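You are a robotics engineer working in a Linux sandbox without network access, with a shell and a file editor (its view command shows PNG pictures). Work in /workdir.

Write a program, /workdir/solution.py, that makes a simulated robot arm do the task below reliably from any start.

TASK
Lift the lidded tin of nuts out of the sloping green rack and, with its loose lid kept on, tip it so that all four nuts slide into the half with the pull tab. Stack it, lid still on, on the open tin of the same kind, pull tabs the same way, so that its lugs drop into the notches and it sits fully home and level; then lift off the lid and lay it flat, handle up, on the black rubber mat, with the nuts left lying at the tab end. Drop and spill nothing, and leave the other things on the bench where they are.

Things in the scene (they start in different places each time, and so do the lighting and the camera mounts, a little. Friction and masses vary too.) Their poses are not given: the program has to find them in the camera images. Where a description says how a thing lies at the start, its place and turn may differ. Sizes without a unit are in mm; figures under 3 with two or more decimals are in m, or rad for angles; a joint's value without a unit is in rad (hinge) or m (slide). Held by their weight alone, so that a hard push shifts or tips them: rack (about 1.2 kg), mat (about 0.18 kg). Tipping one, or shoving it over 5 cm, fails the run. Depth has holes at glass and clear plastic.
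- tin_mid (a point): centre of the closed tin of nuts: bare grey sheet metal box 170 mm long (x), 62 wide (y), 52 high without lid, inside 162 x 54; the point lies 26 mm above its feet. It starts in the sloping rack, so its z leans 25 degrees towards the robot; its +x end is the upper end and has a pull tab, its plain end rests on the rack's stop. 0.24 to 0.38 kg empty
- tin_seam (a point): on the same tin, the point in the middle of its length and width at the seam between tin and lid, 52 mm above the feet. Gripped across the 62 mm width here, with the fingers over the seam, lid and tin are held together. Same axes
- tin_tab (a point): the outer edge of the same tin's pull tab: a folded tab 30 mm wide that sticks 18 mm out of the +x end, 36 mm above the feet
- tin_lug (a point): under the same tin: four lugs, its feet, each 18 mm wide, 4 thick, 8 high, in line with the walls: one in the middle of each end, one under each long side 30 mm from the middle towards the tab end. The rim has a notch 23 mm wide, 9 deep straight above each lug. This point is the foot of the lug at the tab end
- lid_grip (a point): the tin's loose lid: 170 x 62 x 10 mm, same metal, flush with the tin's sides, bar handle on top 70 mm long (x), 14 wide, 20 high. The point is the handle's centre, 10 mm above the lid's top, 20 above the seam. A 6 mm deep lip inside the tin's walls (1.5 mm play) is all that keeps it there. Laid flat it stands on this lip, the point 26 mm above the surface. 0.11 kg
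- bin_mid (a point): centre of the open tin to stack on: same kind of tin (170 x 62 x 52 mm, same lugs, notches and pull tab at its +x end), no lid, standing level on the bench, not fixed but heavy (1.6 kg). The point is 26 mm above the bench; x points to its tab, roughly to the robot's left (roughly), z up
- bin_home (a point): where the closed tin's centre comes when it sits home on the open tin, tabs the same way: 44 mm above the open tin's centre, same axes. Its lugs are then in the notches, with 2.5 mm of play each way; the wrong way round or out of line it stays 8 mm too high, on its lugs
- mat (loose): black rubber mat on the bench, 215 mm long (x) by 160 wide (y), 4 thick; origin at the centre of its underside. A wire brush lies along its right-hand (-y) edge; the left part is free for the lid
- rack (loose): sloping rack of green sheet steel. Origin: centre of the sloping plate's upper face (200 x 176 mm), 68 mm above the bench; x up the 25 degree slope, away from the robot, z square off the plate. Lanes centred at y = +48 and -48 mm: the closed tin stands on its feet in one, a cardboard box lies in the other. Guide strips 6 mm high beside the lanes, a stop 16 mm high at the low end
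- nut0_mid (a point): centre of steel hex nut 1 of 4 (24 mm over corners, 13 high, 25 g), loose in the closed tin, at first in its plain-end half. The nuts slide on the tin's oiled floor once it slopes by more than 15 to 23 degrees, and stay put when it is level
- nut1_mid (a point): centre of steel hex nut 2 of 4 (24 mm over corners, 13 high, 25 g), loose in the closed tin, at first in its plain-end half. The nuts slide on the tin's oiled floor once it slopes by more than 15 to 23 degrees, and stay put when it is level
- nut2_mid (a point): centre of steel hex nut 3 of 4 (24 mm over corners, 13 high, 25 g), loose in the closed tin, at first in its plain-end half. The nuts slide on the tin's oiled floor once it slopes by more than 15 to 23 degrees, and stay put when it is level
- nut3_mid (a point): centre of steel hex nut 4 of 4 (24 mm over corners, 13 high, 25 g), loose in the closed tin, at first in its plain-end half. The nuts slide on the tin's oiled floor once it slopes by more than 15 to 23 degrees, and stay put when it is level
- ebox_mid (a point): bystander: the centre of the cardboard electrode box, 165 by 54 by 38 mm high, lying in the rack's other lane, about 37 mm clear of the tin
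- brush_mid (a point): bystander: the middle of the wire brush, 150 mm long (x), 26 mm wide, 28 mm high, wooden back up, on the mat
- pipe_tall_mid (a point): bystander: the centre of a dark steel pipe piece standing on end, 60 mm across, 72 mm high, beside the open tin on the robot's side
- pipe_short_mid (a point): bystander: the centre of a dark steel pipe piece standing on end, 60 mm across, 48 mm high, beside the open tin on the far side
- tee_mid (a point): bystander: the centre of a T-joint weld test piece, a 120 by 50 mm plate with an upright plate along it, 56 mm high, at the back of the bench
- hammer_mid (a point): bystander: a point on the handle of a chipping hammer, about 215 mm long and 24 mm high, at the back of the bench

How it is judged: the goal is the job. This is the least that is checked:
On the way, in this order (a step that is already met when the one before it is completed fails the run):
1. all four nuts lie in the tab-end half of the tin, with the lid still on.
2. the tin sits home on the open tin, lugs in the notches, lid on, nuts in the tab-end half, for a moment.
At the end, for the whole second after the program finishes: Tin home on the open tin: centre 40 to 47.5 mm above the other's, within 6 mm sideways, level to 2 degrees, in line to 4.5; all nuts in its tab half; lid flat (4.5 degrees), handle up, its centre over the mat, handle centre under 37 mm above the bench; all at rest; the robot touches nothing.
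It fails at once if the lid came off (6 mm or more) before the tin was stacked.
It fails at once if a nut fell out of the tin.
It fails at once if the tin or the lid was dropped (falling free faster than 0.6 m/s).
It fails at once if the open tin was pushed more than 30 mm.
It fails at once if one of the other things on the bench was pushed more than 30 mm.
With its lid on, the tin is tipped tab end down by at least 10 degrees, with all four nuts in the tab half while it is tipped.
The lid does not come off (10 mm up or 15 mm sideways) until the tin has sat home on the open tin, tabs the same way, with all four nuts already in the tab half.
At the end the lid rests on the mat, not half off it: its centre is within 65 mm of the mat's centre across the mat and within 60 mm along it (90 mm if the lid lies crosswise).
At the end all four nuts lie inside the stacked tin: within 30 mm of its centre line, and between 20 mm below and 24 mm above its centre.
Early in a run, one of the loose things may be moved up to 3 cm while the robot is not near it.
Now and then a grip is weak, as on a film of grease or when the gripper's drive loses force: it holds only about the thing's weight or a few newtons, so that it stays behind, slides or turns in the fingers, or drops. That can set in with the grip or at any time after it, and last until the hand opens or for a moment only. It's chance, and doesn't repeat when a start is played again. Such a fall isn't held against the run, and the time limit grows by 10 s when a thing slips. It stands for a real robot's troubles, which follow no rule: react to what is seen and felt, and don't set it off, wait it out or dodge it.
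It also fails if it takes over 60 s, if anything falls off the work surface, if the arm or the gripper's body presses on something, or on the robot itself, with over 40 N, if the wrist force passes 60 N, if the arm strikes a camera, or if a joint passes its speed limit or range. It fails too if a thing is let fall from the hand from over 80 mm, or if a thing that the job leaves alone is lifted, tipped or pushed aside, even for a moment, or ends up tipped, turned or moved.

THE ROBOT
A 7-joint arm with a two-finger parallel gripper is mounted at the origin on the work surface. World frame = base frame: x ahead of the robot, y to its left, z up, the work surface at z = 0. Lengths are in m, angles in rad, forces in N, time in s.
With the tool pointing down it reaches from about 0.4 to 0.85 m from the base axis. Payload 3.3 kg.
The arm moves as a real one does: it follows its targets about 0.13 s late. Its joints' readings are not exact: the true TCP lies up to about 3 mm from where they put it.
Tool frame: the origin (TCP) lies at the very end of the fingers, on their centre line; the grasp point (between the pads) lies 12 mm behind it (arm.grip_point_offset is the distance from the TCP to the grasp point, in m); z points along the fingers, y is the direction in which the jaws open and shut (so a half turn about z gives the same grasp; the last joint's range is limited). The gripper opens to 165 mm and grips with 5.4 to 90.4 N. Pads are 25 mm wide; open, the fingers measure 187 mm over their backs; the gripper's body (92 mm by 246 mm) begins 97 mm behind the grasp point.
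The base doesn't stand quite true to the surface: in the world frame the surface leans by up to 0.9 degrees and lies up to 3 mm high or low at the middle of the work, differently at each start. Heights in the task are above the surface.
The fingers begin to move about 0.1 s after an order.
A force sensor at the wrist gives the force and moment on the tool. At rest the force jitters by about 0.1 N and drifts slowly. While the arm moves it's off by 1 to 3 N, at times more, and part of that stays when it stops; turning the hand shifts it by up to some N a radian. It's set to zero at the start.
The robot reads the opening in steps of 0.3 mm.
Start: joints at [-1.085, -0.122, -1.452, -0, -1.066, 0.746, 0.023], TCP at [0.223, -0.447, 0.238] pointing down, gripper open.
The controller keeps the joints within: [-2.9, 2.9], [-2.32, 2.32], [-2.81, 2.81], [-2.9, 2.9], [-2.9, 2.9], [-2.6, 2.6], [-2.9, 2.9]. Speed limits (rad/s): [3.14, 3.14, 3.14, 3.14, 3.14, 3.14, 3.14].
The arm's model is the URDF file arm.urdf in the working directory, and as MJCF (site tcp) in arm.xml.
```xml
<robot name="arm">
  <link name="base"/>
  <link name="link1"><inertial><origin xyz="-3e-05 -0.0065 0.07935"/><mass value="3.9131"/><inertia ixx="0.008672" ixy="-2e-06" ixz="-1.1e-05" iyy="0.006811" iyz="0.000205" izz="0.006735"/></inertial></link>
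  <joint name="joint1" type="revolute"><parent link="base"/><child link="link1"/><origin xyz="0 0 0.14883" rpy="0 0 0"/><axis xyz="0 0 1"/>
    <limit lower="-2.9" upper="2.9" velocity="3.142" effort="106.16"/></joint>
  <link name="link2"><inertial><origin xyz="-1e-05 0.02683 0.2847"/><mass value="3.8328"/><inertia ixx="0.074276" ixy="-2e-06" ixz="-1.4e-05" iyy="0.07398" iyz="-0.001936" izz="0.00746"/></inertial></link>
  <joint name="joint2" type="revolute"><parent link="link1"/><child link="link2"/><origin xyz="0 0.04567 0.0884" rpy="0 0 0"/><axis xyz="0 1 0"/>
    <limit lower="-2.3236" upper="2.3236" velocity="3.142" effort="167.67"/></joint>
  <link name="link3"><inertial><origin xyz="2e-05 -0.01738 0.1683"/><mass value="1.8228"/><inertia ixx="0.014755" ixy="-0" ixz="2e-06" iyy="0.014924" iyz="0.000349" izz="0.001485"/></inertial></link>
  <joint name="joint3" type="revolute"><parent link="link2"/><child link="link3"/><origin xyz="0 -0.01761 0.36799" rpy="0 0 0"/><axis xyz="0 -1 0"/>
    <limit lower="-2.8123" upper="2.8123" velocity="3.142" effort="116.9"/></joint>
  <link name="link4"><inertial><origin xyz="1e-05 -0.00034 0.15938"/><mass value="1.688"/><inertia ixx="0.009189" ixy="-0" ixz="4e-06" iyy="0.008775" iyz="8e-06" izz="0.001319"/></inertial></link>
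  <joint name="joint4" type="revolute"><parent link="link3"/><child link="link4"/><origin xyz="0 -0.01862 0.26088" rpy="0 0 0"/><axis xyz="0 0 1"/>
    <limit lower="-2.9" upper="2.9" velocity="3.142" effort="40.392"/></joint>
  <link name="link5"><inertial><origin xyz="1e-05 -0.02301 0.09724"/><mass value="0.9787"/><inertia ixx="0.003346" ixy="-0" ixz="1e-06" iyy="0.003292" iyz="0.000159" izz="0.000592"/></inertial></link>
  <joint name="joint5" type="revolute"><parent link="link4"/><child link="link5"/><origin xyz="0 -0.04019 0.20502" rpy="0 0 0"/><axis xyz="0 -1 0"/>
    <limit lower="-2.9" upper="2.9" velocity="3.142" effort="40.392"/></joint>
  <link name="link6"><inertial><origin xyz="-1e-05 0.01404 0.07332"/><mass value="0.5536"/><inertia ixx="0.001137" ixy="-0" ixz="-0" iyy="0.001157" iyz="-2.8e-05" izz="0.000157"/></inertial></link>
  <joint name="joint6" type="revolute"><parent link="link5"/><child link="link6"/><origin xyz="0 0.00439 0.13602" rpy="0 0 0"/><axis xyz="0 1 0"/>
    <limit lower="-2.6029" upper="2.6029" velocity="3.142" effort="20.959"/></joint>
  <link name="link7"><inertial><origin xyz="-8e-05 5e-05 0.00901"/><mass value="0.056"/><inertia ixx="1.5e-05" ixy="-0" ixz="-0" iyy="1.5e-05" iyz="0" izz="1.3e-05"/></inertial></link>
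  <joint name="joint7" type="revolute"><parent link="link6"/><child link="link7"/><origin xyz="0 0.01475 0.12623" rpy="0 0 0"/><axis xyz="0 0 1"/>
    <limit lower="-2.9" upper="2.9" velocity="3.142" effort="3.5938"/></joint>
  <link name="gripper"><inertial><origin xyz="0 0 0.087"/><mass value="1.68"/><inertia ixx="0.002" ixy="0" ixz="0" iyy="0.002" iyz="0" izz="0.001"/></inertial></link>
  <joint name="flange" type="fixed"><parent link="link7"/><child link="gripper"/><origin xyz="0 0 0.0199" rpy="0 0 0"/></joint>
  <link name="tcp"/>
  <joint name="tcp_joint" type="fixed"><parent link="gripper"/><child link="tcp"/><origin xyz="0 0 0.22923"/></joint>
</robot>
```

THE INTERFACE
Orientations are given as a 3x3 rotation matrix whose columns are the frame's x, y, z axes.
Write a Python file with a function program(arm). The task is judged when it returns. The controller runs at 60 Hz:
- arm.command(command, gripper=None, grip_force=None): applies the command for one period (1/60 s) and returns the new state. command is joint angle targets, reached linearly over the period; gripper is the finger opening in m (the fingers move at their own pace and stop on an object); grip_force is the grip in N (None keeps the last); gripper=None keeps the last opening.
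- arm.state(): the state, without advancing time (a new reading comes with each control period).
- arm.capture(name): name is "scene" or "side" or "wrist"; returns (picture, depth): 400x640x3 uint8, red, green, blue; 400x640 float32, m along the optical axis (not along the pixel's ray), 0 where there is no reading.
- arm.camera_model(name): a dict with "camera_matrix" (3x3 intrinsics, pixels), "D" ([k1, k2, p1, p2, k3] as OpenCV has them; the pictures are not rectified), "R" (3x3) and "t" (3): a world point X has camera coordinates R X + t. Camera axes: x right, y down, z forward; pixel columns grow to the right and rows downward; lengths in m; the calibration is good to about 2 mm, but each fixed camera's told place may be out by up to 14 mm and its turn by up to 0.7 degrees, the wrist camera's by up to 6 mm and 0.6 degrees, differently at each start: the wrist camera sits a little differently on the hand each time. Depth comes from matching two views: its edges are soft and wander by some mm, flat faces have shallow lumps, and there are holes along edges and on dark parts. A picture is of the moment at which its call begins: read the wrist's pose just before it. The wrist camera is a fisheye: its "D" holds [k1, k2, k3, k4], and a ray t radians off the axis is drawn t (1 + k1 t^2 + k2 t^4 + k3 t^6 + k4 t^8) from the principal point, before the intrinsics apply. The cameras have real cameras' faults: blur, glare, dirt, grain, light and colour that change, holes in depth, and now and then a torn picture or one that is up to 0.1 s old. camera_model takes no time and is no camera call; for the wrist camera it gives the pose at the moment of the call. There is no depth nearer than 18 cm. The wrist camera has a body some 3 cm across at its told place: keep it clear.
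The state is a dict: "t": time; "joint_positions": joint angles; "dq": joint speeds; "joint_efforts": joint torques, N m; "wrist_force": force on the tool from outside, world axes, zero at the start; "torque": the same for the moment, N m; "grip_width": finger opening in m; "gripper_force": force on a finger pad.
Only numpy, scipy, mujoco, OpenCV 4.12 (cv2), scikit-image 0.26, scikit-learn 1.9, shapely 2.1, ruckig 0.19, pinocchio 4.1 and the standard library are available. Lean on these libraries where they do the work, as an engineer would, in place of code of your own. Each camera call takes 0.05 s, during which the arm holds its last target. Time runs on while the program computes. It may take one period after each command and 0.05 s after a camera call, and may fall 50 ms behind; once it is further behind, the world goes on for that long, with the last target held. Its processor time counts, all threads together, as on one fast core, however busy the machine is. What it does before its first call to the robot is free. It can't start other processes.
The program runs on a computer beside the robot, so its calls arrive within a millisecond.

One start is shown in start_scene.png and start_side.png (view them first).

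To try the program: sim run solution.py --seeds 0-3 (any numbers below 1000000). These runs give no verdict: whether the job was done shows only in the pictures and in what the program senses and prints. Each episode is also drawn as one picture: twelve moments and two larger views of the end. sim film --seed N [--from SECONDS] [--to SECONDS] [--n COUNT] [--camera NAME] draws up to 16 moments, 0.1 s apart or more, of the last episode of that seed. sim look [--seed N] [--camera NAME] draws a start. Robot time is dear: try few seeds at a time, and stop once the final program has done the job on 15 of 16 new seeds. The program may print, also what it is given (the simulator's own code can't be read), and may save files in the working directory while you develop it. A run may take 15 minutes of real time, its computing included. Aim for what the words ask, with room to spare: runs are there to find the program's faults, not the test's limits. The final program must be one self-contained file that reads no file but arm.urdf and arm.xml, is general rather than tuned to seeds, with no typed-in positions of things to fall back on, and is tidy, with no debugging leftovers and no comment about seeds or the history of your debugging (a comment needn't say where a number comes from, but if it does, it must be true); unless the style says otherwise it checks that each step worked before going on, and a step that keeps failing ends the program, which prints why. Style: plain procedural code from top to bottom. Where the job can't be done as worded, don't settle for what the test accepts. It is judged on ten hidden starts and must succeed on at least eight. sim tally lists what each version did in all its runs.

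```bash
cd /workdir; ls -la; cat arm.xml; sim --help; nproc
```

View /workdir/start_scene.png

View /workdir/start_side.png

```text
total 812
drwxr-xr-x  3 agent agent   4096 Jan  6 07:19 .
drwxr-xr-x 23 root  root    4096 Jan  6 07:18 ..
-rw-r--r--  1 agent agent   3474 Jan  1  1970 arm.urdf
-rw-r--r--  1 agent agent   2413 Jan  1  1970 arm.xml
drwxr-xr-x  2 agent agent   4096 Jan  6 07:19 pics
-rw-r--r--  1 agent agent 540904 Jan  1  1970 start_scene.png
-rw-r--r--  1 agent agent 264156 Jan  1  1970 start_side.png
<mujoco model="arm">
  <compiler angle="radian" eulerseq="XYZ"/>
  <worldbody>
    <body name="link1" pos="0 0 0.14883" euler="0 0 0">
      <joint name="joint1" axis="0 0 1" range="-2.9 2.9" armature="0.672"/>
      <inertial pos="-3e-05 -0.0065 0.07935" mass="3.9131" fullinertia="0.008672 0.006811 0.006735 -2e-06 -1.1e-05 0.000205"/>
      <body name="link2" pos="0 0.04567 0.0884" euler="0 0 0">
        <joint name="joint2" axis="0 1 0" range="-2.3236 2.3236" armature="1.05"/>
        <inertial pos="-1e-05 0.02683 0.2847" mass="3.8328" fullinertia="0.074276 0.07398 0.00746 -2e-06 -1.4e-05 -0.001936"/>
        <body name="link3" pos="0 -0.01761 0.36799" euler="0 0 0">
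          <joint name="joint3" axis="0 -1 0" range="-2.8123 2.8123" armature="0.514"/>
          <inertial pos="2e-05 -0.01738 0.1683" mass="1.8228" fullinertia="0.014755 0.014924 0.001485 -0 2e-06 0.000349"/>
          <body name="link4" pos="0 -0.01862 0.26088" euler="0 0 0">
            <joint name="joint4" axis="0 0 1" range="-2.9 2.9" armature="0.079"/>
            <inertial pos="1e-05 -0.00034 0.15938" mass="1.688" fullinertia="0.009189 0.008775 0.001319 -0 4e-06 8e-06"/>
            <body name="link5" pos="0 -0.04019 0.20502" euler="0 0 0">
              <joint name="joint5" axis="0 -1 0" range="-2.9 2.9" armature="0.0869"/>
              <inertial pos="1e-05 -0.02301 0.09724" mass="0.9787" fullinertia="0.003346 0.003292 0.000592 -0 1e-06 0.000159"/>
              <body name="link6" pos="0 0.00439 0.13602" euler="0 0 0">
                <joint name="joint6" axis="0 1 0" range="-2.6029 2.6029" armature="0.0418"/>
                <inertial pos="-1e-05 0.01404 0.07332" mass="0.5536" fullinertia="0.001137 0.001157 0.000157 -0 -0 -2.8e-05"/>
                <body name="link7" pos="0 0.01475 0.12623" euler="0 0 0">
                  <joint name="joint7" axis="0 0 1" range="-2.9 2.9" armature="0.0065"/>
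                  <inertial pos="-8e-05 5e-05 0.00901" mass="0.056" fullinertia="1.5e-05 1.5e-05 1.3e-05 -0 -0 0"/>
                  <body name="gripper" pos="0 0 0.0199" euler="0 0 0">
                    <inertial pos="0 0 0.087" mass="1.68" diaginertia="0.002 0.002 0.001"/>
                    <site name="tcp" pos="0 0 0.22923"/>
                  </body>
                </body>
              </body>
            </body>
          </body>
        </body>
      </body>
    </body>
  </worldbody>
</mujoco>usage: sim [-h] {run,look,film,tally} ...

positional arguments:
  {run,look,film,tally}

options:
  -h, --help            show this help message and exit
4
```

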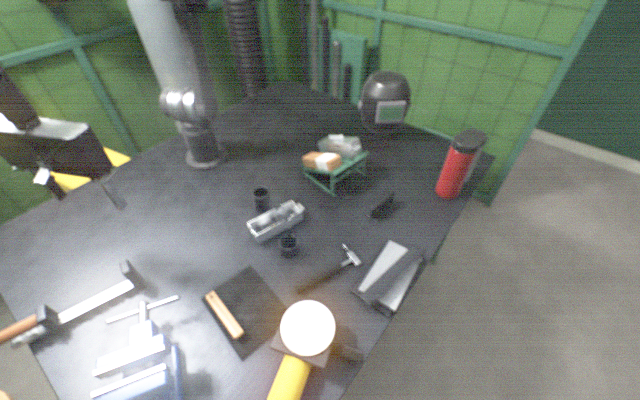

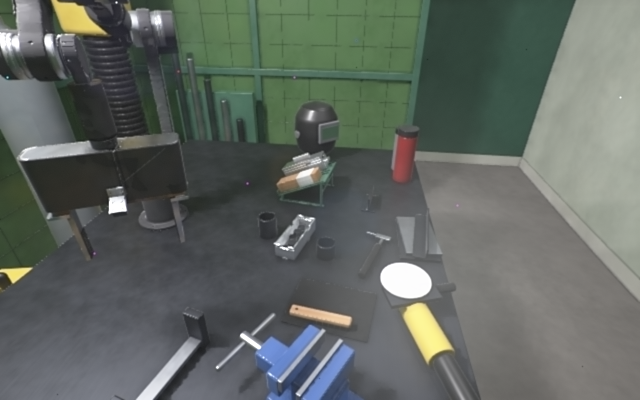

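```bash
cd /workdir; for c in run look film tally; do sim $c --help; done; ls pics; python3 -V; python3 -c "import matplotlib; print(matplotlib.__version__)"; sim look --seed 1 --camera wrist
```

```text
usage: sim run [-h] [--seeds SEEDS] [--film] program

positional arguments:
  program

options:
  -h, --help     show this help message and exit
  --seeds SEEDS
  --film
usage: sim look [-h] [--seed SEED] [--camera CAMERA]

options:
  -h, --help       show this help message and exit
  --seed SEED
  --camera CAMERA
usage: sim film [-h] [--seed SEED] [--from START] [--to STOP] [--n N]
                [--camera CAMERA]

options:
  -h, --help       show this help message and exit
  --seed SEED
  --from START
  --to STOP
  --n N
  --camera CAMERA
usage: sim tally [-h] [program]

positional arguments:
  program

options:
  -h, --help  show this help message and exit
Python 3.13.15
picture: /workdir/pics/look_1.png
Traceback (most recent call last):
  File "<string>", line 1, in <module>
    import matplotlib; print(matplotlib.__version__)
    ^^^^^^^^^^^^^^^^^
ModuleNotFoundError: No module named 'matplotlib'
```

View /workdir/pics/look_1.png

```bash
cd /workdir; mkdir -p dev data; cat > dev/p0.py <<'E'
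import numpy as np, pickle, time, os
def program(arm):
    np.set_printoptions(precision=4,suppress=True)
    print(arm.state(), [a for a in dir(arm) if not a.startswith('_')], arm.grip_point_offset)
    d={}
    for n in ("scene","side","wrist"):
        m=arm.camera_model(n); print(n,m)
        d[n]=(m,)+tuple(arm.capture(n))
    d['state']=arm.state()
    pickle.dump(d,open('/workdir/data/p0_%d.pkl'%time.time_ns(),'wb'))
E
sim run dev/p0.py --seeds 0-1; ls data
```

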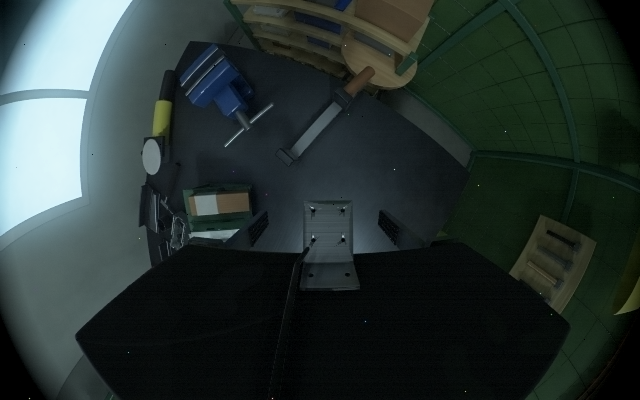

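```text
seed 0: ran (1.45 s)
  peaks (forces smoothed over 0.04 s; joint_speed as a share of its limit): {'wrist_N': 0.03, 'joint_speed': 0.0}
  printed:
    {'t': 0.0, 'joint_positions': array([-1.0831, -0.1202, -1.452 ,  0.0017, -1.0671,  0.7451,  0.0224]), 'dq': array([-0.0017, -0.0007, -0.0005, -0.0001,  0.0004,  0.0028,  0.0003]), 'joint_efforts': array([ -0.1259, -22.1648,  30.8639,  -1.1254,   2.5262,   0.0454,
             0.0327]), 'wrist_force': array([0., 0., 0.]), 'torque': array([-0.0034, -0.0022, -0.0051]), 'gripper_force': 0.0, 'grip_width': 0.165251} ['PlanningError', 'camera_model', 'capture', 'command', 'grip_point_offset', 'state'] 0.0115
    scene {'camera_matrix': array([[306.4,   0. , 319.5],
           [  0. , 306.4, 199.5],
           [  0. ,   0. ,   1. ]]), 'D': array([0., 0., 0., 0., 0.]), 'R': array([[ 0.7529,  0.6581,  0.0072],
           [ 0.469 , -0.5287, -0.7075],
           [-0.4618,  0.536 , -0.7067]]), 't': array([-0.4427, -0.1713,  1.308 ])}
    side {'camera_matrix': array([[354.7667,   0.    , 319.5   ],
           [  0.    , 354.7667, 199.5   ],
           [  0.    ,   0.    ,   1.    ]]), 'D': array([-0.05,  0.06,  0.  ,  0.  ,  0.  ]), 'R': array([[ 0.9961,  0.0886,  0.0036],
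           [ 0.0458, -0.4791, -0.8766],
           [-0.076 ,  0.8733, -0.4813]]), 't': array([-0.5763,  0.0755,  1.2217])}
    wrist {'camera_matrix': array([[152.5 ,   0.  , 320.5 ],
           [  0.  , 152.2 , 197.15],
           [  0.  ,   0.  ,   1.  ]]), 'D': array([ 0.1013, -0.0175,  0.    ,  0.    ]), 'R': array([[-0.8939, -0.4483, -0.0009],
           [-0.4337,  0.8642,  0.2552],
           [-0.1136,  0.2285, -0.9669]]), 't': array([0.0089, 0.4494, 0.5796])}
seed 1: ran (1.45 s)
  peaks (forces smoothed over 0.04 s; joint_speed as a share of its limit): {'wrist_N': 0.07, 'joint_speed': 0.0}
  printed:
    {'t': 0.0, 'joint_positions': array([-1.0847, -0.1201, -1.4545,  0.    , -1.0671,  0.7447,  0.0245]), 'dq': array([-0.0011,  0.0005,  0.0011,  0.0013,  0.0009,  0.0017,  0.0009]), 'joint_efforts': array([  1.9931, -22.2386,  26.5597,  -1.46  ,   2.5284,   0.0968,
             0.032 ]), 'wrist_force': array([0., 0., 0.]), 'torque': array([ 0.005 , -0.0114,  0.0034]), 'gripper_force': 0.0, 'grip_width': 0.165251} ['PlanningError', 'camera_model', 'capture', 'command', 'grip_point_offset', 'state'] 0.0115
    scene {'camera_matrix': array([[306.4,   0. , 319.5],
           [  0. , 306.4, 199.5],
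           [  0. ,   0. ,   1. ]]), 'D': array([0., 0., 0., 0., 0.]), 'R': array([[ 0.7633,  0.646 ,  0.0001],
           [ 0.4385, -0.518 , -0.7345],
           [-0.4744,  0.5607, -0.6786]]), 't': array([-0.4579, -0.1624,  1.2907])}
    side {'camera_matrix': array([[354.7667,   0.    , 319.5   ],
           [  0.    , 354.7667, 199.5   ],
           [  0.    ,   0.    ,   1.    ]]), 'D': array([-0.05,  0.06,  0.  ,  0.  ,  0.  ]), 'R': array([[ 0.9969,  0.068 , -0.04  ],
           [-0.0001, -0.506 , -0.8625],
           [-0.0789,  0.8599, -0.5044]]), 't': array([-0.5769,  0.0981,  1.2199])}
    wrist {'camera_matrix': array([[152.5 ,   0.  , 320.5 ],
           [  0.  , 152.2 , 197.15],
           [  0.  ,   0.  ,   1.  ]]), 'D': array([ 0.1013, -0.0175,  0.    ,  0.    ]), 'R': array([[-0.8957, -0.4446,  0.0008],
           [-0.4295,  0.8657,  0.257 ],
           [-0.115 ,  0.2299, -0.9664]]), 't': array([0.0089, 0.4484, 0.579 ])}
2 run
p0_1799219971860869576.pkl
p0_1799219972782102949.pkl
```

```bash
cd /workdir; for s in 1 2 3 4 5 6 7 8 9; do sim look --seed $s --camera scene >/dev/null; cp pics/look_$s.png data/ls_$s.png; done
cat > dev/v0.py <<'E'
import cv2,numpy as np,glob,pickle
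ims=[cv2.imread(f'data/ls_{s}.png') for s in range(1,10)]
print(ims[0].shape)
cv2.imwrite('pics/a.png',np.vstack([np.hstack(ims[i:i+3]) for i in (0,3,6)]))
rows=[]
for f in sorted(glob.glob('data/p0_*')):
    d=pickle.load(open(f,'rb'))
    r=[];r2=[]
    for n in ('scene','side','wrist'):
        m,im,dp=d[n]
        r.append(im[:,:,::-1]); c=cv2.applyColorMap((np.clip(dp/(1.6 if n!='wrist' else .7),0,1)*255).astype('u1'),cv2.COLORMAP_TURBO); c[dp==0]=0; r2.append(c)
    rows+= [np.hstack(r),np.hstack(r2)]
cv2.imwrite('pics/b.png',np.vstack(rows))
E
python3 dev/v0.py
```

View /workdir/pics/a.png

View /workdir/pics/b.png

```text
(400, 640, 3)
```

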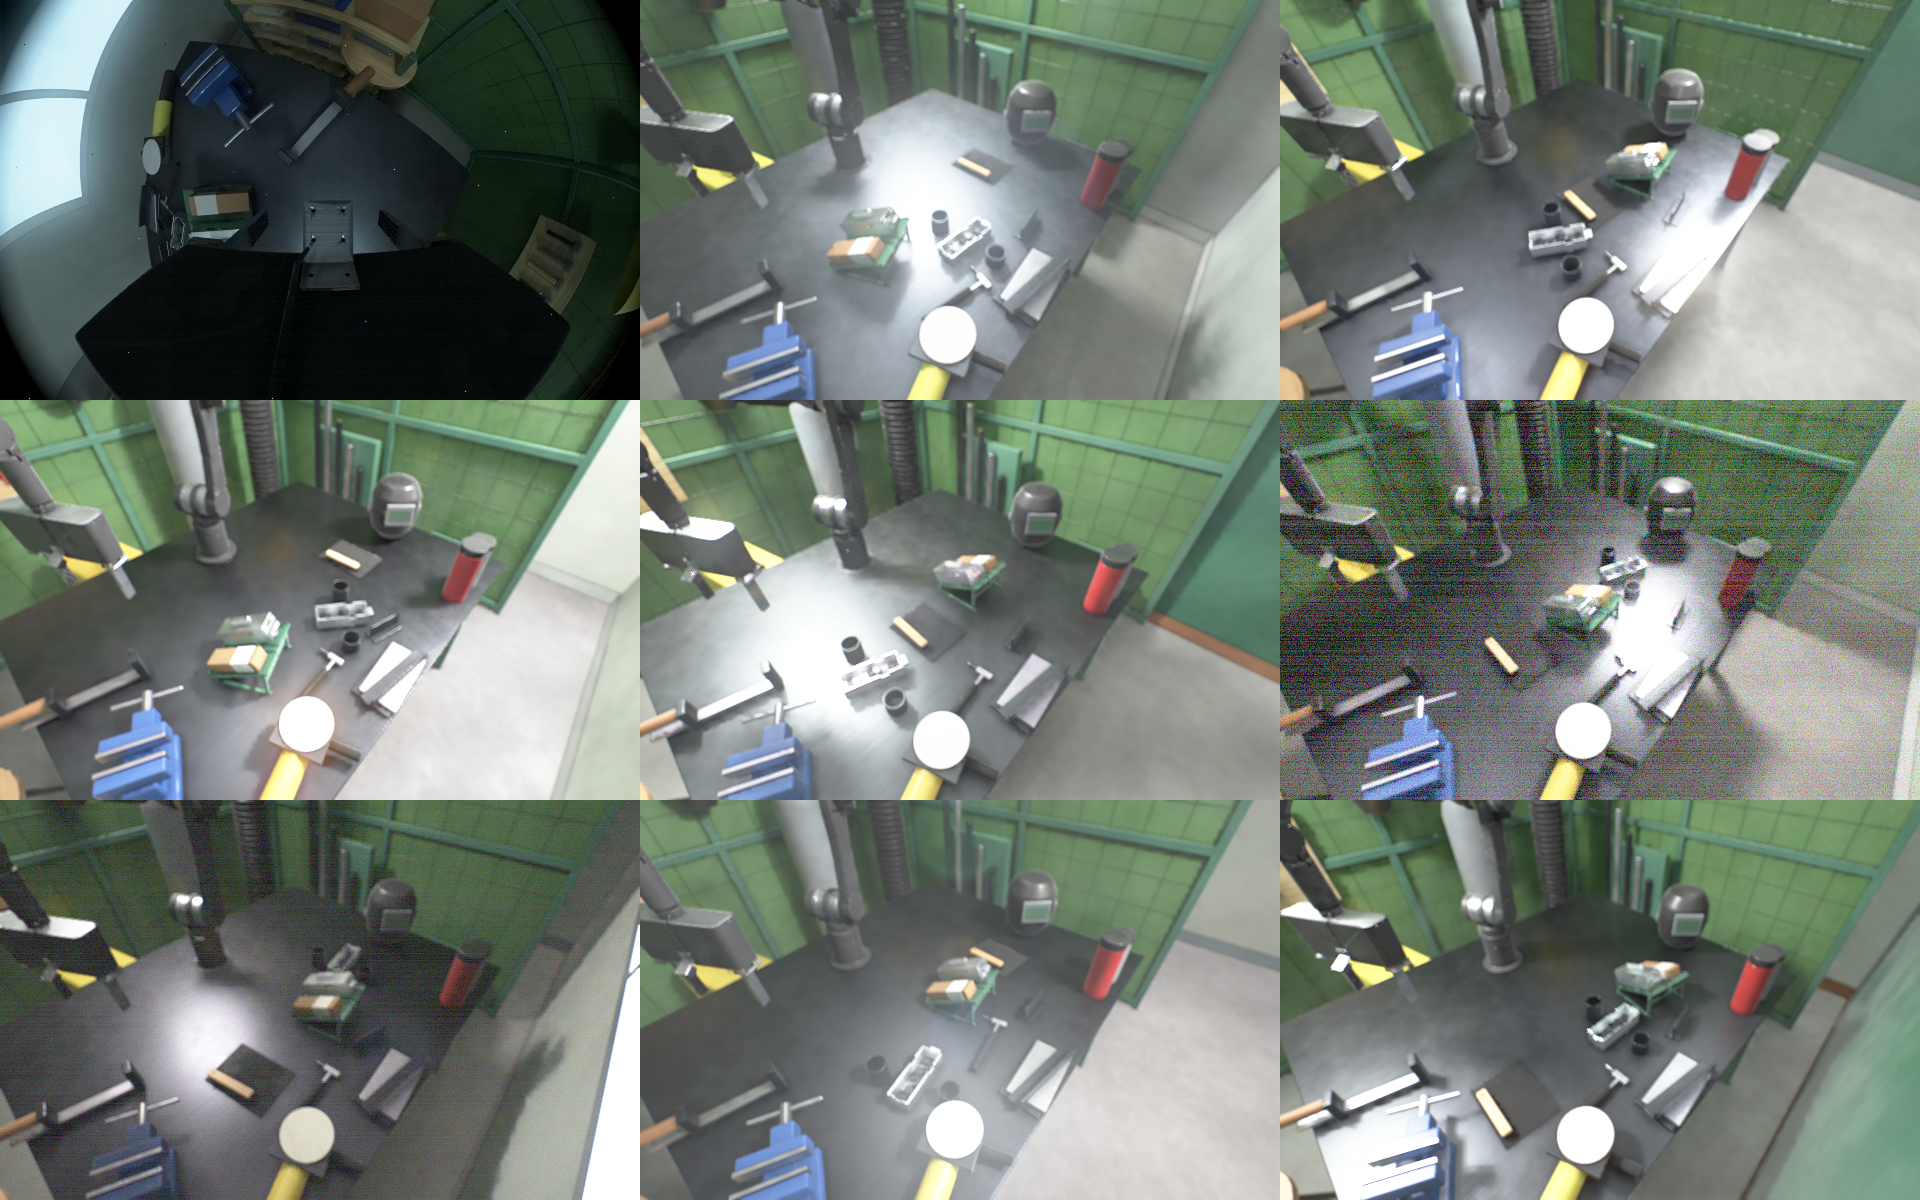

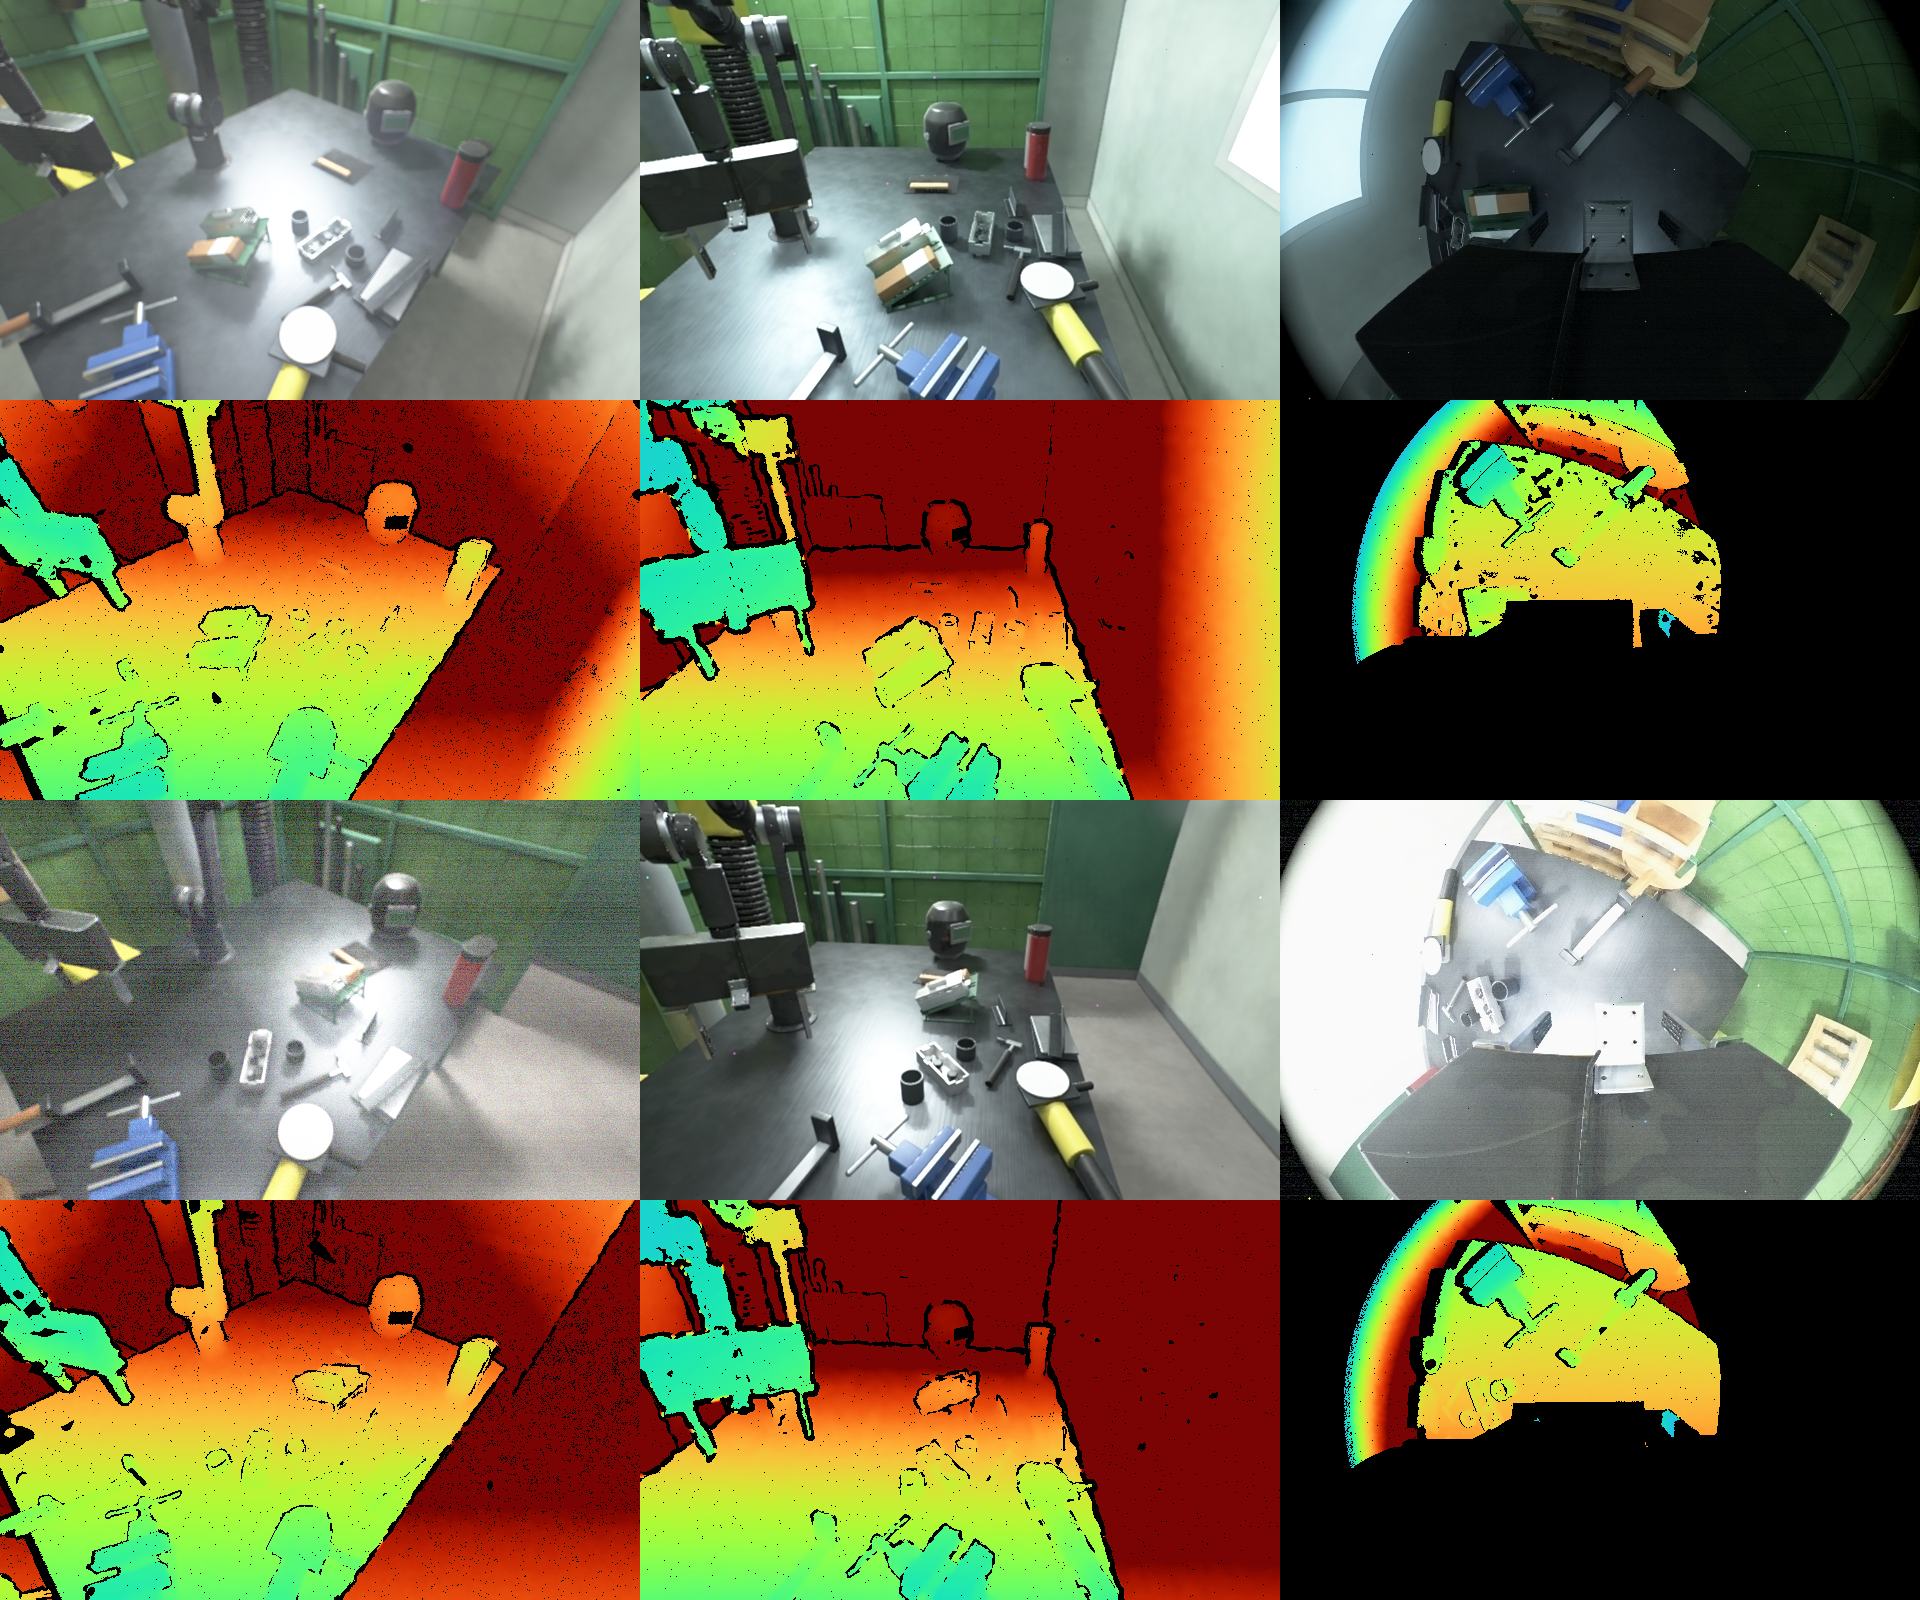

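```bash
cd /workdir; cat > dev/lib.py <<'E'
import cv2,numpy as np,glob,pickle,mujoco
np.set_printoptions(precision=4,suppress=True,linewidth=160)
M=mujoco.MjModel.from_xml_path('/workdir/arm.xml');Dd=mujoco.MjData(M)
def fk(q):
    Dd.qpos[:]=q; mujoco.mj_kinematics(M,Dd); return Dd.site_xpos[0].copy(),Dd.site_xmat[0].reshape(3,3).copy()
def rays(m):
    uv=np.stack(np.meshgrid(np.arange(640.),np.arange(400.)),-1).reshape(-1,1,2)
    if len(m['D'])==4: xy=cv2.fisheye.undistortPoints(uv,m['camera_matrix'],m['D'])
    else: xy=cv2.undistortPoints(uv,m['camera_matrix'],m['D'])
    return np.c_[xy.reshape(-1,2),np.ones(len(uv))]
def cloud(m,im,dp):
    ok=dp.ravel()>0
    return ((rays(m)*dp.reshape(-1,1))[ok]-m['t'])@m['R'],im.reshape(-1,3)[ok]
def hmap(P,C,x0,x1,y0,y1,res,zmax=.2,zmin=-.01,sz=1):
    H,W=int((x1-x0)/res),int((y1-y0)/res)
    i=((x1-P[:,0])/res).astype(int);j=((y1-P[:,1])/res).astype(int)
    ok=(i>=0)&(i<H)&(j>=0)&(j<W)&(P[:,2]<.3)&(P[:,2]>-.05)
    i,j,z,C=i[ok],j[ok],P[ok,2],C[ok];o=np.argsort(z)
    a=np.zeros((H,W,3),'u1');b=a.copy()
    col=cv2.applyColorMap((np.clip((z-zmin)/(zmax-zmin),0,1)*255).astype('u1')[:,None],cv2.COLORMAP_TURBO)[:,0]
    for di in range(sz):
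      for dj in range(sz):
        a[np.minimum(i[o]+di,H-1),np.minimum(j[o]+dj,W-1)]=col[o];b[np.minimum(i[o]+di,H-1),np.minimum(j[o]+dj,W-1)]=C[o,::-1]
    return a,b
E
cat > dev/v1.py <<'E'
from lib import *
rows=[]
for f in sorted(glob.glob('data/p0_*')):
    d=pickle.load(open(f,'rb'))
    p,R=fk(d['state']['joint_positions']);m=d['wrist'][0]
    print(p,R);print('cam in tool',R.T@(-m['R'].T@m['t']-p));print(R.T@m['R'].T)
    r=[]
    for n in ('scene','side'):
        P,C=cloud(*d[n]); r.append(hmap(P,C,0.1,1.0,-.7,.7,.0015,sz=3)[0])
    rows.append(np.hstack(r))
    dp=d['wrist'][2]; ry=rays(m); 
    print(np.degrees(np.arctan(np.linalg.norm(ry[dp.ravel()>0,:2],axis=1))).max())
cv2.imwrite('pics/a.png',np.vstack(rows))
E
python3 dev/v1.py
```

View /workdir/pics/a.png

```text
[ 0.2228 -0.4465  0.2359] [[-0.4454  0.8953 -0.002 ]
 [ 0.8953  0.4454  0.004 ]
 [ 0.0044 -0.     -1.    ]]
cam in tool [-0.0822  0.0081 -0.2087]
[[ 0.0009  0.9675  0.2527]
 [-1.      0.0011 -0.0006]
 [-0.0008 -0.2527  0.9675]]
80.14159231432286
[ 0.2246 -0.4464  0.2373] [[-0.4491  0.8935  0.0003]
 [ 0.8935  0.4491  0.003 ]
 [ 0.0025  0.0016 -1.    ]]
cam in tool [-0.0822  0.0081 -0.2087]
[[ 0.0008  0.9675  0.2527]
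 [-1.      0.001  -0.0005]
 [-0.0007 -0.2527  0.9675]]
80.4054916312378
```

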